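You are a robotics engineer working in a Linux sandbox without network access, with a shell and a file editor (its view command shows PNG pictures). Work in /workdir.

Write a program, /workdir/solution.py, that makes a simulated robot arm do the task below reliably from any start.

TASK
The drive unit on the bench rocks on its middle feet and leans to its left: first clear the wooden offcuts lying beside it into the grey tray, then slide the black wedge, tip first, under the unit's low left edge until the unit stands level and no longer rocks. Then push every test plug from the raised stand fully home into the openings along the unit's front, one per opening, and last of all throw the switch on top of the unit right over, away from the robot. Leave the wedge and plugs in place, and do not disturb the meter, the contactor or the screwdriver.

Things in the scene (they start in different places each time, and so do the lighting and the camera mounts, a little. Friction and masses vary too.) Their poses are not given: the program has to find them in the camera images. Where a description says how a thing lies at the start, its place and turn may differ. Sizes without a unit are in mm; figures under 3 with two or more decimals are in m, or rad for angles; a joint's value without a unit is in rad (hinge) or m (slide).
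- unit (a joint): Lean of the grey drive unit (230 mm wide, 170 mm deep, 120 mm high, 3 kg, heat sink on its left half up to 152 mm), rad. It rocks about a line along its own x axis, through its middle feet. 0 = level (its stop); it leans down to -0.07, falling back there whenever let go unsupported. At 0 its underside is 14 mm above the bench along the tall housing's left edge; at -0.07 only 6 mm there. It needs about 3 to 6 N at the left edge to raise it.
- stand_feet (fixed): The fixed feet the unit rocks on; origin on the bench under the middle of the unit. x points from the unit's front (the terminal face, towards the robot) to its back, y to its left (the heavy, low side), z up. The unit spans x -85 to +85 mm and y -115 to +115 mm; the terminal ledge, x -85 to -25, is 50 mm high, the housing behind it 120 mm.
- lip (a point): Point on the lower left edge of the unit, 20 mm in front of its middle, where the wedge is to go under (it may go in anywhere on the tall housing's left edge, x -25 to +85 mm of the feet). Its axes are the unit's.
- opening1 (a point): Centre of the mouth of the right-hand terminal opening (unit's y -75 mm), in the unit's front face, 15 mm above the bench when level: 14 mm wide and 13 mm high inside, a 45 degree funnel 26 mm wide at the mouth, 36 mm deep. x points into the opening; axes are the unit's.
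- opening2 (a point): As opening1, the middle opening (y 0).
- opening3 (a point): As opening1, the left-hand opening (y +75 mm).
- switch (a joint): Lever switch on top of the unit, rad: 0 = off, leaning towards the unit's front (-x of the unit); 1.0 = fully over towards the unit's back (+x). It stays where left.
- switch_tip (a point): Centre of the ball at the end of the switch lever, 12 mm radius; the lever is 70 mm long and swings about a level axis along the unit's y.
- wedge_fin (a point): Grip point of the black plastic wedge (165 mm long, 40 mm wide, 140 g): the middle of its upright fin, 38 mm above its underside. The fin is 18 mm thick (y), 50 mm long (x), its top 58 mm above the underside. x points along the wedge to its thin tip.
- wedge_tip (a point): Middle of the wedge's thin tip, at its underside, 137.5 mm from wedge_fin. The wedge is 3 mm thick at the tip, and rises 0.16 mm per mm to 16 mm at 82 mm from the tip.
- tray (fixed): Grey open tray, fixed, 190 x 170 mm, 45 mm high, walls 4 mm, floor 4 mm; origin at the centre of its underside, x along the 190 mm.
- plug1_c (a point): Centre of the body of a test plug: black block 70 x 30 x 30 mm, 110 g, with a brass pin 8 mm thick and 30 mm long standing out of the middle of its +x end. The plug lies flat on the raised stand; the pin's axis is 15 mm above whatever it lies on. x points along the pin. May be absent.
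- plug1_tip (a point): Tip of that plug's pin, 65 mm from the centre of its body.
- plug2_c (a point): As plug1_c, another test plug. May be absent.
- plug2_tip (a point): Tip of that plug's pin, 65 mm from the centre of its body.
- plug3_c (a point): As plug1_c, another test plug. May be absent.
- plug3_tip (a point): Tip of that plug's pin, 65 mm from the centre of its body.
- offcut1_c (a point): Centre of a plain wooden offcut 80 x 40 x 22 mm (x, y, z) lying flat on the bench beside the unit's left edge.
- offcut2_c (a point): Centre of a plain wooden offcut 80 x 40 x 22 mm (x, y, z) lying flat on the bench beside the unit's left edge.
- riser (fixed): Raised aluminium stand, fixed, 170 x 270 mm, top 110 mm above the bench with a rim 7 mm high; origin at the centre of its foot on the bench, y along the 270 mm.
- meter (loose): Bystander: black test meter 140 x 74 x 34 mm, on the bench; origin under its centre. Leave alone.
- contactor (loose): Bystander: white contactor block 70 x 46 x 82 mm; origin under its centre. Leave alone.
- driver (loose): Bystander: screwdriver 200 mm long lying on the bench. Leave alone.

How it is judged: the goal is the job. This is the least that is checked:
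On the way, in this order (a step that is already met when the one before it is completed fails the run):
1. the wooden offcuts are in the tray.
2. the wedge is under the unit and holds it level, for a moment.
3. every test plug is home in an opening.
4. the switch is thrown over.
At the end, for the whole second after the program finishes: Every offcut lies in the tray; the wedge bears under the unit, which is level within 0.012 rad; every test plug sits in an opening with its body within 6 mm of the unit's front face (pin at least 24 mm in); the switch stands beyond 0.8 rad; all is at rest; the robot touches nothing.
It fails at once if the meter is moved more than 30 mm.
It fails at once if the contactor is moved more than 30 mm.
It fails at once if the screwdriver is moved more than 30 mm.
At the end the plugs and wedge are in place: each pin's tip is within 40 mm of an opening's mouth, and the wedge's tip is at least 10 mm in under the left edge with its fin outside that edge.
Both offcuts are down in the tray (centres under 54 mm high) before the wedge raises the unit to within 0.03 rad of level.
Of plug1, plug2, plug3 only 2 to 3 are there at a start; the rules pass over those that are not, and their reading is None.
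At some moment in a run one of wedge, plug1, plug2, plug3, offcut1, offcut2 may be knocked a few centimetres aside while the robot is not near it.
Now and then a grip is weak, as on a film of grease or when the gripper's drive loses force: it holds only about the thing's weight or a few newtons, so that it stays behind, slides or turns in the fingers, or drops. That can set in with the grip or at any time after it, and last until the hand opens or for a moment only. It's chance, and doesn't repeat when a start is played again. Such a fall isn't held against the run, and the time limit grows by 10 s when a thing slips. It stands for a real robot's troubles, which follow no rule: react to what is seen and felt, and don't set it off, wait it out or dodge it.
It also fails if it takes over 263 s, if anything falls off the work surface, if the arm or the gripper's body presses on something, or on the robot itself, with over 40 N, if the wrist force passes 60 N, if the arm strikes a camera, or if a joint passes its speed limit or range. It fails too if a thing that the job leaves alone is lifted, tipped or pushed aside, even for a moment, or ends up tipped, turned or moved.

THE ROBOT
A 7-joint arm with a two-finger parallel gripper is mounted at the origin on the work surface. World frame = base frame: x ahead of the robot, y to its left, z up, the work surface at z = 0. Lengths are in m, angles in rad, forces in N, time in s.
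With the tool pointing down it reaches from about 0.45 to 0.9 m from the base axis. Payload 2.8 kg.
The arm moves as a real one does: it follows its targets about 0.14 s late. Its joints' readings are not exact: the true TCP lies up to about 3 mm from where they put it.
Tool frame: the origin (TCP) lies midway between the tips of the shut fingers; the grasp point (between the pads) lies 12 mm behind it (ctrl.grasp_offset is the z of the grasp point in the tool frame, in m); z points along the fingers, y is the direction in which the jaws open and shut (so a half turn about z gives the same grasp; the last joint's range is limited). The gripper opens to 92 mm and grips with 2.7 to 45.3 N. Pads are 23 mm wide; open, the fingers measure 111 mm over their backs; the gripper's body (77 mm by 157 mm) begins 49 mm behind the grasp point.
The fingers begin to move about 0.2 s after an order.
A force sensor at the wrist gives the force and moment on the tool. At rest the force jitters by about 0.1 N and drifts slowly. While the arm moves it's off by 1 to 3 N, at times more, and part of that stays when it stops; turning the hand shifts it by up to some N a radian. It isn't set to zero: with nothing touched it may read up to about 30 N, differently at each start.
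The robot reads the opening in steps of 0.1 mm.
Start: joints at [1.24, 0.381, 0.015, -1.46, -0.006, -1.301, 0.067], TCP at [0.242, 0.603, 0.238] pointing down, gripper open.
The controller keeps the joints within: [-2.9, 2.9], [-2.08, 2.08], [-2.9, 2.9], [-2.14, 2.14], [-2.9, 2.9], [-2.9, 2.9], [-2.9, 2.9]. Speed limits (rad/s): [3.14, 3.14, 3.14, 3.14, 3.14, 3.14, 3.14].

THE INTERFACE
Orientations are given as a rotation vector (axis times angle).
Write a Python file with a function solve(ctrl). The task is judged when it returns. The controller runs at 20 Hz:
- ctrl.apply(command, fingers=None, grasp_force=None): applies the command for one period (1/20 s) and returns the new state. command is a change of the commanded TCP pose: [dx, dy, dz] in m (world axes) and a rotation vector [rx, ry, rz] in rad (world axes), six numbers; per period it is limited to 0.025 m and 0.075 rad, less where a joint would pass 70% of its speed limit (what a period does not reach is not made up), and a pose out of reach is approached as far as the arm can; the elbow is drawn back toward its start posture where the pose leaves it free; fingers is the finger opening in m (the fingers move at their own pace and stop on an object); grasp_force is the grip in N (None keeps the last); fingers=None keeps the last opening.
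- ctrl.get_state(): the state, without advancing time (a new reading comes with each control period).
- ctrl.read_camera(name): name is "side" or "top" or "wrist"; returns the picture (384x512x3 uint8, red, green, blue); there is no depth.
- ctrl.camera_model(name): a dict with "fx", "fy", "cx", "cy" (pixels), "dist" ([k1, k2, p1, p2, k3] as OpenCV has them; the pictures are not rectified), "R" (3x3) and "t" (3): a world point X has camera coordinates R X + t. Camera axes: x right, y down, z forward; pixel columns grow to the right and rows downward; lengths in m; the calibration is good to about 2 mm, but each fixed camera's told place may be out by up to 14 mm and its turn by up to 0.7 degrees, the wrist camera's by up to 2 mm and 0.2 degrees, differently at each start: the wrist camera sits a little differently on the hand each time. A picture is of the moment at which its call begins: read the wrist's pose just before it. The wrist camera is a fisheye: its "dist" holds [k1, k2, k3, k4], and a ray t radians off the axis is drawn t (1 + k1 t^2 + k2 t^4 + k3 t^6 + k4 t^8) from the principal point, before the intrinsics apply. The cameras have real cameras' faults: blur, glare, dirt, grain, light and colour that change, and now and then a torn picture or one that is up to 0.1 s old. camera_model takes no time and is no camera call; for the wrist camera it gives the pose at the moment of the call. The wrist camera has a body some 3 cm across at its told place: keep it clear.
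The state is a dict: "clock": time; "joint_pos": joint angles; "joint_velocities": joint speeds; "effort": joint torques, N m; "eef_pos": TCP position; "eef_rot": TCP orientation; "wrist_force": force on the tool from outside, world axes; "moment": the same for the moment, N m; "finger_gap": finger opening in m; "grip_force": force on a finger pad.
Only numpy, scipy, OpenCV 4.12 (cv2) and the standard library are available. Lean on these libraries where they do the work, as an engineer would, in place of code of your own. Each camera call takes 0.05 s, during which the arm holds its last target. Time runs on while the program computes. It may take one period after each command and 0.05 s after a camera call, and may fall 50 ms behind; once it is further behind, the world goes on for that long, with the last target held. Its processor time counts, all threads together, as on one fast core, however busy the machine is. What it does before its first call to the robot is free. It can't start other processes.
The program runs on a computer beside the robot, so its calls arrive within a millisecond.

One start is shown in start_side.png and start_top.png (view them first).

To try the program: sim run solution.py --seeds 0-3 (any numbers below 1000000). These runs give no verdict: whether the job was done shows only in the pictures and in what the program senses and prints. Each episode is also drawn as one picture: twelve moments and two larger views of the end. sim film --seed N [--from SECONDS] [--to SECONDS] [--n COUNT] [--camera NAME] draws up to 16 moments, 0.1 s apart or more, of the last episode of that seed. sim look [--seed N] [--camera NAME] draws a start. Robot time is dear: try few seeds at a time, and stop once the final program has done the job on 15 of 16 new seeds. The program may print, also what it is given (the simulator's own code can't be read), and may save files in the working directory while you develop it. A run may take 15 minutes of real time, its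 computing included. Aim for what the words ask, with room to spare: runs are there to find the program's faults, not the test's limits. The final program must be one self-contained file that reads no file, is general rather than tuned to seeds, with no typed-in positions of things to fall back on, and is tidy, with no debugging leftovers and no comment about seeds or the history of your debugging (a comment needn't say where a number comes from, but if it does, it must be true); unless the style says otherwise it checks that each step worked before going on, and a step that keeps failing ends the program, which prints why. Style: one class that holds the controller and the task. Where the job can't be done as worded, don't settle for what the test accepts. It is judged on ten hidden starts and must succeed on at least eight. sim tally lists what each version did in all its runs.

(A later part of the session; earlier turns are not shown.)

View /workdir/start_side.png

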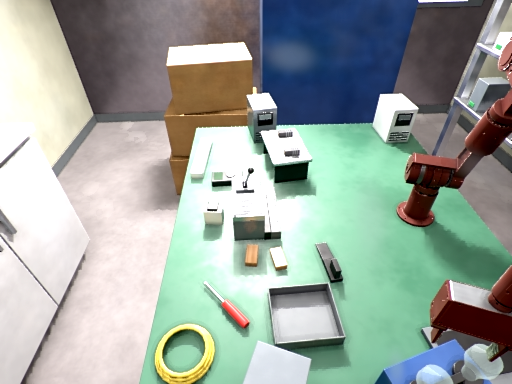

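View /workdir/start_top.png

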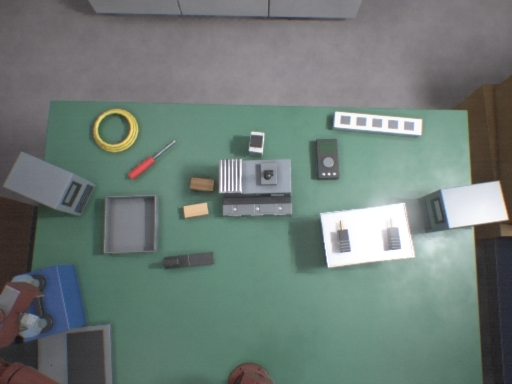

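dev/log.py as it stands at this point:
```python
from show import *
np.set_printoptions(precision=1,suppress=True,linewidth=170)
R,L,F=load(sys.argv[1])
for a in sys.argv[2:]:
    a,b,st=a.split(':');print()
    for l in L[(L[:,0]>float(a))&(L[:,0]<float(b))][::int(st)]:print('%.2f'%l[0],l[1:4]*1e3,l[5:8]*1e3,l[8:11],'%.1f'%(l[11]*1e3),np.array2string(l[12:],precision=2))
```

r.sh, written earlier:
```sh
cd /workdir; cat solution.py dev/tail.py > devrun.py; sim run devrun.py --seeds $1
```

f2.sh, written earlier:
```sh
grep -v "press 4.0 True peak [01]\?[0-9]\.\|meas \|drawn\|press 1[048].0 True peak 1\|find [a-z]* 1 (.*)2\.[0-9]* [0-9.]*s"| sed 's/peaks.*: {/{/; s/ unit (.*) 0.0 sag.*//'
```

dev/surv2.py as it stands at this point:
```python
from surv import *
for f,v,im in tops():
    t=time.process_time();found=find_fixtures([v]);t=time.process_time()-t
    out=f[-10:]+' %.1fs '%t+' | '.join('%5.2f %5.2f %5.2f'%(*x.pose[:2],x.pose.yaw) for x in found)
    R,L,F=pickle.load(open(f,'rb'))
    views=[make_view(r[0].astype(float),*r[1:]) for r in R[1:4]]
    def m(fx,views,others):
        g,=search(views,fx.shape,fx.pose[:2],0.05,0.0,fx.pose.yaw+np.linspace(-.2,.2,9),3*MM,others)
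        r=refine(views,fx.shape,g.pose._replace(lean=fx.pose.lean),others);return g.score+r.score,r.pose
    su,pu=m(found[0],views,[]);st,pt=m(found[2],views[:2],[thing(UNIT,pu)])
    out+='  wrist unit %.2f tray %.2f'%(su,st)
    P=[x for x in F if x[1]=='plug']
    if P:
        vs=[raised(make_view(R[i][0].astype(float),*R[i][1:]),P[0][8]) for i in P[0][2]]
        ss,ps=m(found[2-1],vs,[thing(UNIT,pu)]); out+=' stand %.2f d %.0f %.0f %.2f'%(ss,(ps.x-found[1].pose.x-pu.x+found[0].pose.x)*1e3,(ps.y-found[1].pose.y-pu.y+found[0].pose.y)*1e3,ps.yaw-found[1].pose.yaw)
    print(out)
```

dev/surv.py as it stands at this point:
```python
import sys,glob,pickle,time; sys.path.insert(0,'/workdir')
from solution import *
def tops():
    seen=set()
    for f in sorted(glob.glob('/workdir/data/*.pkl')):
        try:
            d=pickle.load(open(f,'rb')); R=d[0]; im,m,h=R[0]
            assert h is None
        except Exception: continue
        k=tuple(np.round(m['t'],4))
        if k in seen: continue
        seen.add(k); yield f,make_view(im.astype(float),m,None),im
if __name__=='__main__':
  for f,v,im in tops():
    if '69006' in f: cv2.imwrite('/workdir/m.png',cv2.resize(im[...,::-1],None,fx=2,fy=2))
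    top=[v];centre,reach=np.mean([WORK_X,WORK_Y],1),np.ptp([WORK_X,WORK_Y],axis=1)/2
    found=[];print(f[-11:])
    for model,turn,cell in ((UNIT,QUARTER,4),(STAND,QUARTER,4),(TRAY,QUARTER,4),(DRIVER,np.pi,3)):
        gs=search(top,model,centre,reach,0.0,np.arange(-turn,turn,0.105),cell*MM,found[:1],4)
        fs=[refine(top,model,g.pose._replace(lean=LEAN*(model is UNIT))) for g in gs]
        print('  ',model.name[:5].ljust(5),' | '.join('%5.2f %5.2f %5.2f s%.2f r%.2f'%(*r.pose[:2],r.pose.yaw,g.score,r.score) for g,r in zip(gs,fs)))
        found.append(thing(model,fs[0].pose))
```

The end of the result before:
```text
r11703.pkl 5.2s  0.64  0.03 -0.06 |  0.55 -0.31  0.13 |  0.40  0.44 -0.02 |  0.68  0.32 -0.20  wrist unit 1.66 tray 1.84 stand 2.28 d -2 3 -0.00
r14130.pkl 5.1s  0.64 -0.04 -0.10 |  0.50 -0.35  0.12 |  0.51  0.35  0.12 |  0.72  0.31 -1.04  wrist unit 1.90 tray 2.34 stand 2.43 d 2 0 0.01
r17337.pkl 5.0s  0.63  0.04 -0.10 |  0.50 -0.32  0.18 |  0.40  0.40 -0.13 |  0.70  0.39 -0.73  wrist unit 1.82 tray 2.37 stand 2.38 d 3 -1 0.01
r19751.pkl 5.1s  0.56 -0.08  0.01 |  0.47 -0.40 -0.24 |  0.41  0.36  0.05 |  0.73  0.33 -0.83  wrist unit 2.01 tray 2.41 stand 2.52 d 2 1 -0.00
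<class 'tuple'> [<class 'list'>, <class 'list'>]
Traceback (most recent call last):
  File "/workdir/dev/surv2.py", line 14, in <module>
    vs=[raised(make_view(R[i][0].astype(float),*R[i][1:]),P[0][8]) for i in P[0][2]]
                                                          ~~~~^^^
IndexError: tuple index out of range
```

```bash
cd /workdir/dev && sed -i 's/P\[0\]\[8\])/(P[0][8] if len(P[0])>8 else 0))/' surv2.py && sed -i "s/glob.glob('\/workdir\/data\/\*.pkl')/glob.glob('\/workdir\/data\/r[0-9]*.pkl')/" surv.py && python3 - <<'E'
import pickle,numpy as np
d=pickle.load(open('/workdir/data/s9713.pkl','rb'))
for x in d: print(len(x),[type(y) for y in x][:4], [ (type(z),getattr(z,'shape',None)) for z in x[0]] if isinstance(x[0],(tuple,list)) else getattr(x[0],'shape',None))
from surv import *
cv2.setNumThreads(1)
f,v,im=next(tops())
import cProfile
cProfile.run('find_fixtures([v])',sort='cumtime')
E
python3 surv2.py 2>&1 | tail -30
```

```text
7 [<class 'tuple'>, <class 'tuple'>, <class 'tuple'>, <class 'tuple'>] [(<class 'str'>, None), (<class 'str'>, None), (<class 'dict'>, None), (<class 'dict'>, None), (<class 'numpy.ndarray'>, (384, 512, 3))]
r11703.pkl 5.2s  0.64  0.03 -0.06 |  0.55 -0.31  0.13 |  0.40  0.44 -0.02 |  0.68  0.32 -0.20  wrist unit 1.66 tray 1.84 stand 2.28 d -2 3 -0.00
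r14130.pkl 5.0s  0.64 -0.04 -0.10 |  0.50 -0.35  0.12 |  0.51  0.35  0.12 |  0.72  0.31 -1.04  wrist unit 1.90 tray 2.34 stand 2.43 d 2 0 0.01
r17337.pkl 5.1s  0.63  0.04 -0.10 |  0.50 -0.32  0.18 |  0.40  0.40 -0.13 |  0.70  0.39 -0.73  wrist unit 1.82 tray 2.37 stand 2.38 d 3 -1 0.01
r19751.pkl 5.1s  0.56 -0.08  0.01 |  0.47 -0.40 -0.24 |  0.41  0.36  0.05 |  0.73  0.33 -0.83  wrist unit 2.01 tray 2.41 stand 2.52 d 2 1 -0.00
r21832.pkl 5.1s  0.57 -0.04 -0.13 |  0.50 -0.35  0.06 |  0.42  0.41 -0.24 |  0.70  0.38 -0.62  wrist unit 1.91 tray 2.18 stand 2.41 d 3 3 0.01
r41634.pkl 5.2s  0.61 -0.06 -0.04 |  0.47 -0.37 -0.13 |  0.43  0.37 -0.19 |  0.71  0.34 -0.52  wrist unit 1.96 tray 2.42 stand 2.36 d 1 2 0.00
r44811.pkl 5.1s  0.58 -0.08  0.01 |  0.50 -0.36 -0.11 |  0.48  0.43 -0.23 |  0.70  0.31 -0.62  wrist unit 1.96 tray 2.30
r50684.pkl 5.2s  0.60  0.02 -0.12 |  0.47 -0.35 -0.01 |  0.48  0.44  0.14 |  0.69  0.38 -0.62  wrist unit 1.88 tray 2.25 stand 2.49 d 3 -2 0.01
r54626.pkl 5.2s  0.58 -0.08 -0.04 |  0.45 -0.34 -0.18 |  0.40  0.40  0.24 |  0.72  0.34 -0.41  wrist unit 1.58 tray 1.85 stand 2.30 d 0 1 0.00
/r6157.pkl 5.1s  0.65  0.03  0.10 |  0.47 -0.33 -0.11 |  0.50  0.39  0.14 |  0.73  0.37 -0.31  wrist unit 1.82 tray 2.21 stand 2.12 d -1 1 0.01
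r67339.pkl 5.2s  0.56 -0.07 -0.11 |  0.44 -0.35 -0.05 |  0.39  0.44 -0.11 |  0.67  0.32 -0.62  wrist unit 2.00 tray 2.24 stand 2.29 d -5 1 0.01
r69006.pkl 5.1s  0.63 -0.06 -0.00 |  0.47 -0.35 -0.04 |  0.40  0.41  0.08 |  0.66  0.31 -0.20  wrist unit 1.64 tray 2.16
r77095.pkl 5.1s  0.57  0.01 -0.04 |  0.44 -0.36  0.15 |  0.50  0.43 -0.14 |  0.72  0.29 -0.83  wrist unit 1.89 tray 2.33 stand 2.43 d -1 1 0.01
r78292.pkl 5.1s  0.61  0.01  0.06 |  0.58 -0.30  0.05 |  0.51  0.43  0.15 |  0.73  0.31 -0.83  wrist unit 1.79 tray 2.08 stand 2.40 d 2 2 0.01
r78296.pkl 5.0s  0.59 -0.04 -0.03 |  0.49 -0.37 -0.15 |  0.45  0.44  0.25 |  0.73  0.30 -0.52  wrist unit 1.89 tray 2.27 stand 2.38 d -2 4 -0.00
r89303.pkl 5.0s  0.64 -0.04 -0.06 |  0.53 -0.33  0.27 |  0.46  0.47 -0.03 |  0.71  0.39 -0.73  wrist unit 1.85 tray 2.33 stand 2.43 d 1 3 0.01
/r9464.pkl 5.1s  0.59  0.03 -0.07 |  0.47 -0.39  0.11 |  0.46  0.44  0.22 |  0.70  0.38 -0.62  wrist unit 1.81 tray 2.24 stand 2.48 d 4 -2 0.01
r96496.pkl 5.2s  0.62  0.02  0.05 |  0.55 -0.40  0.09 |  0.51  0.39 -0.18 |  0.72  0.30 -0.62  wrist unit 1.94 tray 2.36 stand 2.55 d 0 -0 0.01
r98366.pkl 5.0s  0.65 -0.04 -0.11 |  0.51 -0.32  0.06 |  0.50  0.39  0.08 |  0.73  0.34 -0.52  wrist unit 1.78 tray 2.44 stand 2.26 d 2 -1 0.00
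r99090.pkl 5.1s  0.57 -0.02  0.06 |  0.50 -0.39 -0.04 |  0.41  0.41 -0.16 |  0.76  0.34 -0.73  wrist unit 1.94 tray 2.39 stand 2.33 d 2 3 0.01
Traceback (most recent call last):
  File "<stdin>", line 3, in <module>
IndexError: list index out of range
```

```bash
cd /workdir/dev && python3 - <<'E' 2>&1 | cut -c1-150
import pickle,numpy as np,glob
from surv import *
for f in sorted(glob.glob('/workdir/data/s*.pkl')):
    d=pickle.load(open(f,'rb'))[0]
    T=[x for x in d if 'top' in (x[0],x[1])]
    m=[y for y in T[0] if isinstance(y,dict) and 'fx' in y][0]
    v=make_view(np.median([x[4] for x in T],0),m,None)
    print(f[-10:],len(T),' | '.join('%5.2f %5.2f %5.2f'%(*x.pose[:2],x.pose.yaw) for x in find_fixtures([v])))
import cProfile,pstats
cProfile.run('find_fixtures([v])','/tmp/p');pstats.Stats('/tmp/p').sort_stats('cumtime').print_stats(10)
E
```

```text
s11366.pkl 5  0.64  0.03 -0.06 |  0.55 -0.31  0.13 |  0.40  0.44 -0.02 |  0.68  0.32 -0.20
s13891.pkl 5  0.64 -0.04 -0.10 |  0.50 -0.35  0.12 |  0.51  0.35  0.12 |  0.72  0.31 -1.04
s17269.pkl 5  0.63  0.04 -0.10 |  0.50 -0.32  0.18 |  0.40  0.40 -0.13 |  0.70  0.39 -0.73
s19267.pkl 5  0.56 -0.08  0.01 |  0.47 -0.40 -0.24 |  0.41  0.36  0.05 |  0.73  0.33 -0.83
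s24635.pkl 5  0.63 -0.08 -0.05 |  0.48 -0.36  0.04 |  0.40  0.44  0.09 |  0.73  0.33 -0.62
s27460.pkl 5  0.59  0.04  0.09 |  0.53 -0.34  0.13 |  0.42  0.43  0.13 |  0.68  0.35 -0.20
s46909.pkl 5  0.57 -0.03  0.00 |  0.54 -0.34  0.12 |  0.44  0.43 -0.21 |  0.69  0.31 -0.83
s51293.pkl 5  0.60  0.02 -0.12 |  0.47 -0.35 -0.01 |  0.48  0.44  0.14 |  0.69  0.38 -0.62
s53950.pkl 5  0.58 -0.08 -0.04 |  0.45 -0.34 -0.18 |  0.40  0.40  0.24 |  0.72  0.34 -0.41
/s5683.pkl 5  0.65  0.03  0.10 |  0.47 -0.33 -0.11 |  0.50  0.39  0.14 |  0.73  0.37 -0.31
s67680.pkl 5  0.56 -0.07 -0.11 |  0.44 -0.35 -0.05 |  0.39  0.44 -0.11 |  0.67  0.32 -0.62
s75587.pkl 5  0.63  0.02 -0.11 |  0.49 -0.38 -0.14 |  0.49  0.42  0.20 |  0.68  0.37 -1.04
s77196.pkl 5  0.59 -0.04 -0.03 |  0.49 -0.37 -0.15 |  0.45  0.44  0.25 |  0.73  0.30 -0.52
s78724.pkl 5  0.61  0.01  0.06 |  0.58 -0.30  0.05 |  0.51  0.43  0.15 |  0.73  0.31 -0.83
s82656.pkl 5  0.64 -0.02 -0.10 |  0.52 -0.36  0.13 |  0.47  0.43  0.06 |  0.73  0.35 -0.62
s89239.pkl 5  0.64 -0.04 -0.06 |  0.53 -0.33  0.27 |  0.46  0.47 -0.03 |  0.71  0.39 -0.73
s90477.pkl 5  0.60  0.04 -0.11 |  0.50 -0.38 -0.02 |  0.43  0.39  0.22 |  0.71  0.36 -0.62
/s9713.pkl 5  0.59  0.03 -0.07 |  0.47 -0.39  0.11 |  0.46  0.44  0.22 |  0.70  0.38 -0.62
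s98720.pkl 5  0.65 -0.04 -0.11 |  0.51 -0.32  0.06 |  0.50  0.39  0.08 |  0.73  0.34 -0.52
s99672.pkl 5  0.57 -0.02  0.06 |  0.50 -0.39 -0.04 |  0.41  0.41 -0.16 |  0.76  0.34 -0.73
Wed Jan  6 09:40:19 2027    /tmp/p

         92015 function calls (92013 primitive calls) in 2.895 seconds

   Ordered by: cumulative time
   List reduced from 162 to 10 due to restriction <10>

   ncalls  tottime  percall  cumtime  percall filename:lineno(function)
        1    0.000    0.000    2.895    2.895 {built-in method builtins.exec}
        1    0.000    0.000    2.895    2.895 <string>:1(<module>)
        1    0.000    0.000    2.895    2.895 /workdir/solution.py:489(find_fixtures)
       46    0.001    0.000    2.894    0.063 /workdir/solution.py:493(candidates)
        4    0.040    0.010    2.661    0.665 /workdir/solution.py:344(search)
      7/5    0.000    0.000    2.130    0.426 {built-in method builtins.max}
        2    0.000    0.000    2.129    1.065 /workdir/solution.py:498(best)
      240    1.798    0.007    1.798    0.007 {matchTemplate}
        6    0.007    0.001    0.480    0.080 /workdir/solution.py:313(plan)
       48    0.003    0.000    0.430    0.009 /workdir/solution.py:275(visible)
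```

```bash
cd /workdir && sh r.sh 110-113 | sh f2.sh | grep -v "find [a-z]* [0-9] .*[12]\.[0-9][0-9] \|plug err"
```

```text
seed 110: ran (126.0 s, 8.8 s of it while the program computed)
  {'wrist_N': 18.63, 'joint_speed': 0.39}
  printed:
    29 s, stow_offcuts: the offcut slipped out of the fingers
     42.3  wedge [-0.211  -0.0227 -0.1081]
     51.7  wedge [ 0.0128 -0.0148  0.008 ]
     61.1 find wedge 1  0.2s
     62.2  wedge [0.015  0.0664 0.0162]
    106.8 find plug 2  0.8s
    114.8 switch 1.0000000000000002
    120.3  wedge [0.0127 0.0707 0.0114]
    Job done after 124 s.
    key 69006
seed 111: ran (126.89 s, 9.04 s of it while the program computed)
  {'wrist_N': 19.29, 'joint_speed': 0.62}
  printed:
     36.8 find wedge 1  0.2s
     40.2  wedge [-0.2141 -0.025   0.4415]
     51.4  wedge [ 0.013  -0.0147  0.0084]
     61.0  wedge [0.013  0.0659 0.0216]
    107.4 find plug 2  0.7s
    115.4 switch 1.0000000000000002
    121.1  wedge [0.012  0.0684 0.0247]
    Job done after 125 s.
    key 25809
seed 112: ran (151.54 s, 8.44 s of it while the program computed)
  {'wrist_N': 18.91, 'joint_speed': 0.59}
  printed:
     35.5  wedge [-0.1853  0.0993  0.3422]
     46.4  wedge [ 0.0129 -0.0174  0.0022]
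     55.5  wedge [0.0142 0.0643 0.0082]
     93.2 press 4.0 True peak 23.2
    120 s, fit_plugs: the arm cannot reach its goal
    137.3 switch 1.02
    143.4  wedge [0.0141 0.0697 0.0103]
    Job done after 150 s.
    key 52823
seed 113: ran (147.65 s, 8.55 s of it while the program computed)
  {'wrist_N': 18.3, 'joint_speed': 0.5}
  printed:
     34.9  wedge [-0.1562 -0.0255 -0.0317]
     43.6  wedge [ 0.0116 -0.0166 -0.0075]
     52.9  wedge [ 0.0142  0.0656 -0.0002]
     67.9 PUSH plug [-1.54   0.015  8.   ]
     77.1 PUSH plug [2.9e-02 3.8e-02 1.4e+01 8.0e-03]
    135.1 switch 1.0000000000000002
    140.3  wedge [ 0.0138  0.0669 -0.0005]
    Job done after 146 s.
    key 75565
4 run
```

```bash
cd /workdir && python3 - <<'E'
import pickle,numpy as np
R,L,F=pickle.load(open('data/r52823.pkl','rb'))
for f in F:
    if 80<f[0]<135: print(round(f[0],1),f[1],[(np.round(p[:4],3).tolist(),round(float(s),2)) for p,s in f[7]])
print([(n,np.round(p[:4],3)) for n,p in F[-1][6]])
E
python3 dev/log.py 52823 90.5:94:2 113:122:4; ls -t pics | head -4
```

```text
80.6 plug [([0.451, 0.123, 0.0, 6.209], 1.95)]
83.7 plug [([0.464, -0.333, 0.11, 6.154], 2.63)]
95.3 plug [([0.406, 0.053, 0.0, 6.191], 2.41)]
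102.4 plug [([0.441, 0.051, 0.0, 6.201], 1.95)]
105.7 plug [([0.491, -0.411, 0.11, -0.009], 2.71)]
121.8 plug [([0.398, -0.019, 0.0, 6.177], 2.51)]
129.1 plug [([0.433, -0.024, 0.0, 6.189], 2.05)]
[('unit', array([ 0.563,  0.039,  0.   , -0.106])), ('stand', array([ 0.486, -0.334,  0.   ,  0.057])), ('tray', array([0.427, 0.444, 0.   , 0.146])), ('screwdriver', array([ 0.706,  0.352,  0.   , -0.782]))]

90.55 [405.1  46.9 153. ] [402.4  30.7 152.4] [ 4.7 -1.5 -4.9] 29.9 [ 0.27 -0.01 -0.09 -2.13 -0.   -1.03  0.29]
90.65 [405.8  53.6 153. ] [404.3  42.8 152.6] [ 4.8 -1.  -4.9] 29.9 [ 0.28 -0.01 -0.08 -2.12 -0.   -1.03  0.31]
90.75 [405.8  53.6 144. ] [406.6  52.9 152.1] [ 4.6 -0.8 -4.4] 29.9 [ 0.3  -0.   -0.07 -2.12 -0.   -1.02  0.33]
90.85 [405.8  53.6 132. ] [408.2  55.3 146.7] [ 5.3 -1.1 -4.2] 29.9 [ 0.33  0.01 -0.09 -2.12 -0.   -1.01  0.33]
90.95 [405.8  53.6 120. ] [409.2  56.  136.6] [ 5.7 -0.7 -4.4] 29.9 [ 0.38  0.03 -0.15 -2.12  0.01 -0.98  0.33]
91.05 [405.8  53.6 108. ] [409.3  56.2 124.8] [ 5.8 -0.9 -4.5] 29.9 [ 0.45  0.06 -0.21 -2.13  0.02 -0.95  0.33]
91.15 [405.8  53.6  96. ] [408.9  56.1 112.7] [ 5.1 -1.4 -5.3] 29.9 [ 0.52  0.09 -0.29 -2.13  0.03 -0.92  0.31]
91.25 [405.8  53.6  84. ] [408.4  56.1 100.5] [ 4.6 -1.  -5.4] 29.9 [ 0.58  0.12 -0.36 -2.13  0.06 -0.9   0.29]
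91.35 [405.8  53.6  72. ] [408.   56.1  88.4] [ 5.  -1.9 -4.8] 29.9 [ 0.65  0.16 -0.43 -2.13  0.09 -0.87  0.26]
91.45 [405.8  53.6  60. ] [408.1  56.3  76.2] [ 5.4 -1.1 -4.7] 29.9 [ 0.7   0.2  -0.49 -2.13  0.13 -0.84  0.23]
91.55 [405.8  53.6  48. ] [408.1  56.4  64.1] [ 5.6 -1.  -5.1] 29.9 [ 0.75  0.24 -0.55 -2.13  0.17 -0.81  0.19]
91.65 [405.8  53.6  36. ] [408.1  56.5  52. ] [ 5.7 -0.5 -5.3] 29.9 [ 0.78  0.29 -0.59 -2.13  0.23 -0.79  0.15]
91.75 [405.8  53.6  24. ] [408.2  56.7  39.9] [ 4.8 -0.4 -5. ] 29.9 [ 0.81  0.33 -0.63 -2.13  0.28 -0.76  0.1 ]
91.85 [405.8  53.6  21.5] [408.2  56.6  28.7] [ 5.3 -1.  -5.3] 29.9 [ 0.83  0.37 -0.66 -2.13  0.33 -0.74  0.05]
91.95 [405.8  53.6  21.5] [408.   56.2  23.4] [ 5.4 -1.  -5.6] 29.9 [ 0.84  0.39 -0.67 -2.13  0.36 -0.73  0.03]
92.05 [405.8  53.6  21.5] [407.6  55.2  22.2] [ 5.5 -1.  -4.9] 29.9 [ 0.84  0.39 -0.68 -2.13  0.37 -0.73  0.03]
92.15 [405.8  53.6  21.5] [407.2  54.4  22. ] [ 5.4 -1.1 -5. ] 29.9 [ 0.84  0.39 -0.68 -2.13  0.37 -0.73  0.03]
92.25 [405.8  53.6  18.7] [407.   53.9  21.6] [ 5.6 -0.8 -4.7] 29.9 [ 0.84  0.39 -0.68 -2.13  0.37 -0.73  0.02]
92.35 [405.8  53.6  15.9] [406.7  53.7  19.6] [ 5.4 -1.  -5.1] 29.9 [ 0.84  0.4  -0.68 -2.13  0.38 -0.73  0.02]
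92.45 [405.8  53.6  13.1] [406.5  53.5  16.8] [ 5.5 -1.  -4.6] 29.9 [ 0.85  0.41 -0.69 -2.13  0.39 -0.72  0.  ]
92.55 [405.8  53.6  10.3] [406.4  53.4  14. ] [ 5.6 -1.  -5.1] 29.9 [ 0.85  0.42 -0.69 -2.13  0.41 -0.72 -0.01]
92.65 [405.8  53.6   8.5] [406.3  53.3  11.2] [ 5.4 -1.1 -5.3] 29.9 [ 0.85  0.43 -0.7  -2.13  0.42 -0.71 -0.02]
92.75 [405.8  53.6   7.1] [406.3  53.3   9.1] [ 5.4 -1.2 -4.8] 29.9 [ 0.85  0.44 -0.7  -2.13  0.43 -0.71 -0.03]
92.85 [405.8  53.6   5.7] [406.3  53.3   7.6] [ 5.4 -1.2 -4.9] 29.9 [ 0.85  0.44 -0.7  -2.13  0.44 -0.71 -0.03]
92.95 [405.8  53.6   4.3] [406.4  53.3   6.2] [ 5.3 -1.  -4.9] 29.9 [ 0.85  0.45 -0.7  -2.13  0.44 -0.71 -0.04]
93.05 [405.8  53.6   2.9] [406.3  53.3   5.6] [ 3.5  0.3 11.4] 29.9 [ 0.86  0.45 -0.71 -2.13  0.45 -0.71 -0.05]
93.15 [406.4  53.3   6. ] [406.4  53.3   5.6] [3.1 0.7 7.2] 29.9 [ 0.86  0.45 -0.71 -2.13  0.45 -0.71 -0.05]
93.25 [406.4  53.3   6. ] [406.4  53.2   5.7] [ 5.6 -0.5 -2.5] 29.9 [ 0.86  0.45 -0.71 -2.13  0.46 -0.71 -0.05]
93.35 [406.4  53.3   6. ] [406.3  53.1   5.7] [ 5.8 -0.1 -2.2] 29.9 [ 0.86  0.45 -0.71 -2.13  0.46 -0.71 -0.05]
93.45 [406.4  53.3   6. ] [406.3  53.    5.7] [ 5.5 -0.3 -2.9] 29.9 [ 0.86  0.45 -0.71 -2.13  0.46 -0.71 -0.05]
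93.55 [406.4  53.3   6. ] [406.2  52.7   5.6] [ 5.3 -1.2 -3.9] 39.7 [ 0.86  0.45 -0.71 -2.13  0.45 -0.71 -0.05]
93.65 [406.4  53.3   9. ] [406.3  52.8   5.7] [ 5.4 -1.  -4. ] 41.7 [ 0.86  0.45 -0.71 -2.13  0.45 -0.71 -0.05]
93.75 [406.4  53.3  21. ] [406.   51.4   8.3] [ 5.2 -1.  -4.9] 41.9 [ 0.86  0.45 -0.72 -2.13  0.45 -0.72 -0.04]
93.85 [406.4  53.3  33. ] [406.6  50.7  17.7] [ 5.3 -1.4 -4. ] 41.9 [ 0.88  0.44 -0.74 -2.12  0.43 -0.74 -0.03]
93.95 [406.4  53.3  45. ] [407.4  51.5  29.5] [ 5.4 -1.7 -4.3] 42.1 [ 0.9   0.42 -0.76 -2.12  0.41 -0.76 -0.01]

113.05 [397.8 -18.9 108. ] [400.1 -17.4 124.1] [ 5.3 -1.7 -5. ] 29.9 [ 0.41  0.06 -0.35 -2.13  0.03 -0.95  0.15]
113.25 [397.8 -18.9  84. ] [399.6 -17.   99.7] [ 5.5 -1.  -4.8] 29.9 [ 0.56  0.13 -0.52 -2.13  0.09 -0.89  0.1 ]
113.45 [397.8 -18.9  60. ] [399.8 -16.7  75.4] [ 5.8 -0.9 -4.7] 29.9 [ 0.67  0.23 -0.65 -2.13  0.19 -0.84  0.02]
113.65 [397.8 -18.9  36. ] [400.1 -16.6  51.3] [ 5.4 -1.6 -4.6] 29.9 [ 0.75  0.33 -0.75 -2.13  0.31 -0.79 -0.1 ]
113.85 [397.8 -18.9  20.9] [400.2 -16.7  27.8] [ 5.3 -1.  -5.8] 29.9 [ 0.78  0.42 -0.81 -2.13  0.45 -0.76 -0.21]
114.05 [397.8 -18.9  20.9] [399.8 -17.9  21.1] [ 5.4 -1.  -4.8] 29.9 [ 0.79  0.45 -0.82 -2.13  0.49 -0.75 -0.25]
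114.25 [397.8 -18.9  18.1] [399.6 -19.1  20.5] [ 5.3 -1.  -4.6] 29.9 [ 0.79  0.46 -0.83 -2.13  0.5  -0.75 -0.25]
114.45 [397.8 -18.9  12.5] [399.1 -19.4  15.8] [ 5.1 -1.1 -4.7] 29.9 [ 0.79  0.48 -0.83 -2.13  0.52 -0.75 -0.28]
114.65 [397.8 -18.9   7.9] [398.9 -19.6  10.1] [ 5.8 -1.2 -4.9] 29.9 [ 0.79  0.5  -0.84 -2.13  0.56 -0.74 -0.31]
114.85 [397.8 -18.9   5.1] [398.9 -19.6   6.6] [ 5.3 -1.2 -4.6] 29.9 [ 0.79  0.51 -0.85 -2.13  0.58 -0.74 -0.32]
115.05 [399.1 -19.7   5.4] [398.8 -19.6   4.9] [5.8 0.1 9.4] 29.9 [ 0.79  0.52 -0.85 -2.13  0.59 -0.74 -0.34]
115.25 [399.1 -19.7   5.4] [398.9 -19.6   5. ] [5.7 0.5 0.4] 29.9 [ 0.79  0.53 -0.85 -2.13  0.6  -0.74 -0.34]
115.45 [399.1 -19.7   5.4] [399.1 -20.2   4.8] [ 5.2 -0.8 -3.5] 35.3 [ 0.79  0.53 -0.85 -2.13  0.6  -0.74 -0.34]
115.65 [399.1 -19.7  14.4] [399.8 -22.1   5.1] [ 5.3 -1.2 -4.1] 41.9 [ 0.79  0.53 -0.86 -2.13  0.59 -0.74 -0.34]
115.85 [399.1 -19.7  38.4] [399.6 -22.   22.3] [ 5.2 -1.1 -4. ] 42.1 [ 0.83  0.5  -0.9  -2.12  0.56 -0.78 -0.31]
116.05 [399.1 -19.7  62.4] [400.3 -20.8  46.7] [ 5.4 -1.4 -3.4] 42.1 [ 0.89  0.47 -0.95 -2.1   0.52 -0.83 -0.27]
116.25 [399.1 -19.7  73. ] [400.7 -18.6  66.9] [ 5.6 -0.  -3.7] 42.1 [ 0.94  0.44 -1.   -2.09  0.49 -0.87 -0.24]
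116.45 [399.1 -19.7  90. ] [399.7 -21.2  81.7] [ 5.1 -1.8 -3.1] 57.9 [ 0.97  0.42 -1.03 -2.08  0.46 -0.9  -0.21]
116.65 [369.3 -16.4  90. ] [394.4 -19.7  90.8] [ 6.6 -1.2 -4.2] 89.0 [ 1.02  0.4  -1.07 -2.08  0.45 -0.91 -0.19]
116.85 [345.8 -13.7  90. ] [361.2 -15.2  89.3] [ 5.1 -1.2 -4.3] 90.0 [ 1.17  0.5  -1.26 -2.13  0.6  -0.96 -0.32]
117.05 [344.3 -13.5  90. ] [348.8 -16.8  88.6] [ 5.4 -1.  -3.9] 90.0 [ 1.2   0.72 -1.41 -2.13  0.83 -1.08 -0.53]
117.25 [344.3 -13.5  90. ] [348.5 -16.5  89. ] [ 5.4 -1.2 -3.6] 90.0 [ 1.2   0.74 -1.42 -2.13  0.85 -1.09 -0.55]
117.45 [344.3 -13.5  90. ] [347.7 -16.5  88.6] [ 5.3 -1.1 -3.8] 90.0 [ 1.2   0.74 -1.42 -2.13  0.85 -1.09 -0.56]
117.65 [344.3 -13.5  90. ] [347.4 -16.5  88.4] [ 5.4 -1.1 -3.8] 90.0 [ 1.2   0.74 -1.42 -2.13  0.85 -1.09 -0.56]
117.85 [344.3 -13.5  90. ] [347.3 -16.6  88.3] [ 5.3 -1.1 -3.7] 90.0 [ 1.2   0.75 -1.42 -2.13  0.85 -1.09 -0.56]
118.05 [344.3 -13.5  90. ] [341.2 -16.2  87.9] [ 5.1 -0.7 -3.9] 90.0 [ 1.19  0.83 -1.46 -2.14  0.92 -1.16 -0.63]
118.25 [344.3 -13.5  90. ] [341.4 -17.7  88.1] [ 5.1 -1.1 -3.8] 90.0 [ 1.18  0.85 -1.48 -2.14  0.94 -1.17 -0.65]
118.45 [344.3 -13.5  90. ] [341.3 -17.9  88.3] [ 5.4 -1.  -3.9] 90.0 [ 1.18  0.85 -1.48 -2.14  0.94 -1.17 -0.65]
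118.65 [344.3 -13.5  90. ] [341.3 -18.2  88.2] [ 5.3 -1.  -3.8] 90.0 [ 1.18  0.86 -1.48 -2.14  0.94 -1.17 -0.65]
118.85 [344.3 -13.5  90. ] [340.9 -16.1  89.2] [ 5.3 -1.1 -2.6] 90.0 [ 1.18  0.88 -1.49 -2.14  0.97 -1.19 -0.67]
119.05 [344.3 -13.5  90. ] [340.4 -17.3  88.7] [ 4.8 -1.2 -3.9] 90.0 [ 1.16  0.96 -1.53 -2.14  1.03 -1.25 -0.73]
119.25 [344.3 -13.5  90. ] [340.7 -16.9  89.1] [ 5.2 -0.9 -3.8] 90.0 [ 1.16  0.96 -1.53 -2.14  1.04 -1.25 -0.74]
119.45 [344.3 -13.5  90. ] [340.7 -16.9  89.1] [ 5.3 -1.  -3.7] 90.0 [ 1.16  0.96 -1.53 -2.14  1.04 -1.25 -0.74]
119.65 [344.3 -13.5  90. ] [340.7 -16.9  89. ] [ 5.2 -1.  -3.7] 90.0 [ 1.16  0.97 -1.53 -2.14  1.04 -1.25 -0.74]
119.85 [344.3 -13.5 108. ] [340.3 -14.2  95. ] [ 5.3 -0.7 -3.9] 90.0 [ 1.15  1.05 -1.59 -2.13  1.1  -1.33 -0.8 ]
120.05 [344.3 -13.5 128. ] [342.7 -15.6 113.8] [ 5.2 -1.1 -3.3] 90.0 [ 1.15  1.06 -1.64 -2.12  1.09 -1.37 -0.81]
120.25 [344.3 -13.5 140. ] [343.  -15.2 133.2] [ 5.  -0.7 -2.8] 90.0 [ 1.16  1.05 -1.68 -2.1   1.06 -1.4  -0.8 ]
120.45 [344.3 -13.5 137. ] [342.9 -13.4 138.6] [ 5.3 -0.8 -3.7] 90.0 [ 1.17  1.05 -1.69 -2.09  1.06 -1.41 -0.79]
120.65 [344.3 -13.5 113. ] [344.4 -13.8 128.6] [ 5.2 -1.8 -3.1] 90.0 [ 1.16  1.05 -1.67 -2.1   1.07 -1.39 -0.8 ]
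120.85 [344.3 -13.5  90.3] [343.7 -14.  104.2] [ 5.8 -0.7 -3.4] 90.0 [ 1.15  1.08 -1.62 -2.12  1.12 -1.36 -0.83]
121.05 [344.3 -13.5  90. ] [343.1 -16.6  90.2] [ 5.1 -1.1 -3.7] 90.0 [ 1.12  1.12 -1.61 -2.13  1.15 -1.37 -0.85]
121.25 [344.3 -13.5  90. ] [343.2 -15.9  89.3] [ 5.4 -0.9 -3.6] 90.0 [ 1.12  1.12 -1.61 -2.13  1.16 -1.37 -0.86]
121.45 [344.3 -13.5  90. ] [343.  -15.5  89.2] [ 5.3 -1.1 -3.7] 90.0 [ 1.12  1.12 -1.61 -2.13  1.16 -1.37 -0.86]
121.65 [344.3 -13.5  90. ] [343.  -15.   89.1] [ 5.3 -1.  -3.6] 90.0 [ 1.12  1.12 -1.61 -2.13  1.16 -1.37 -0.86]
film_71_113.png
film_71_112.png
film_71_111.png
film_71_110.png
```

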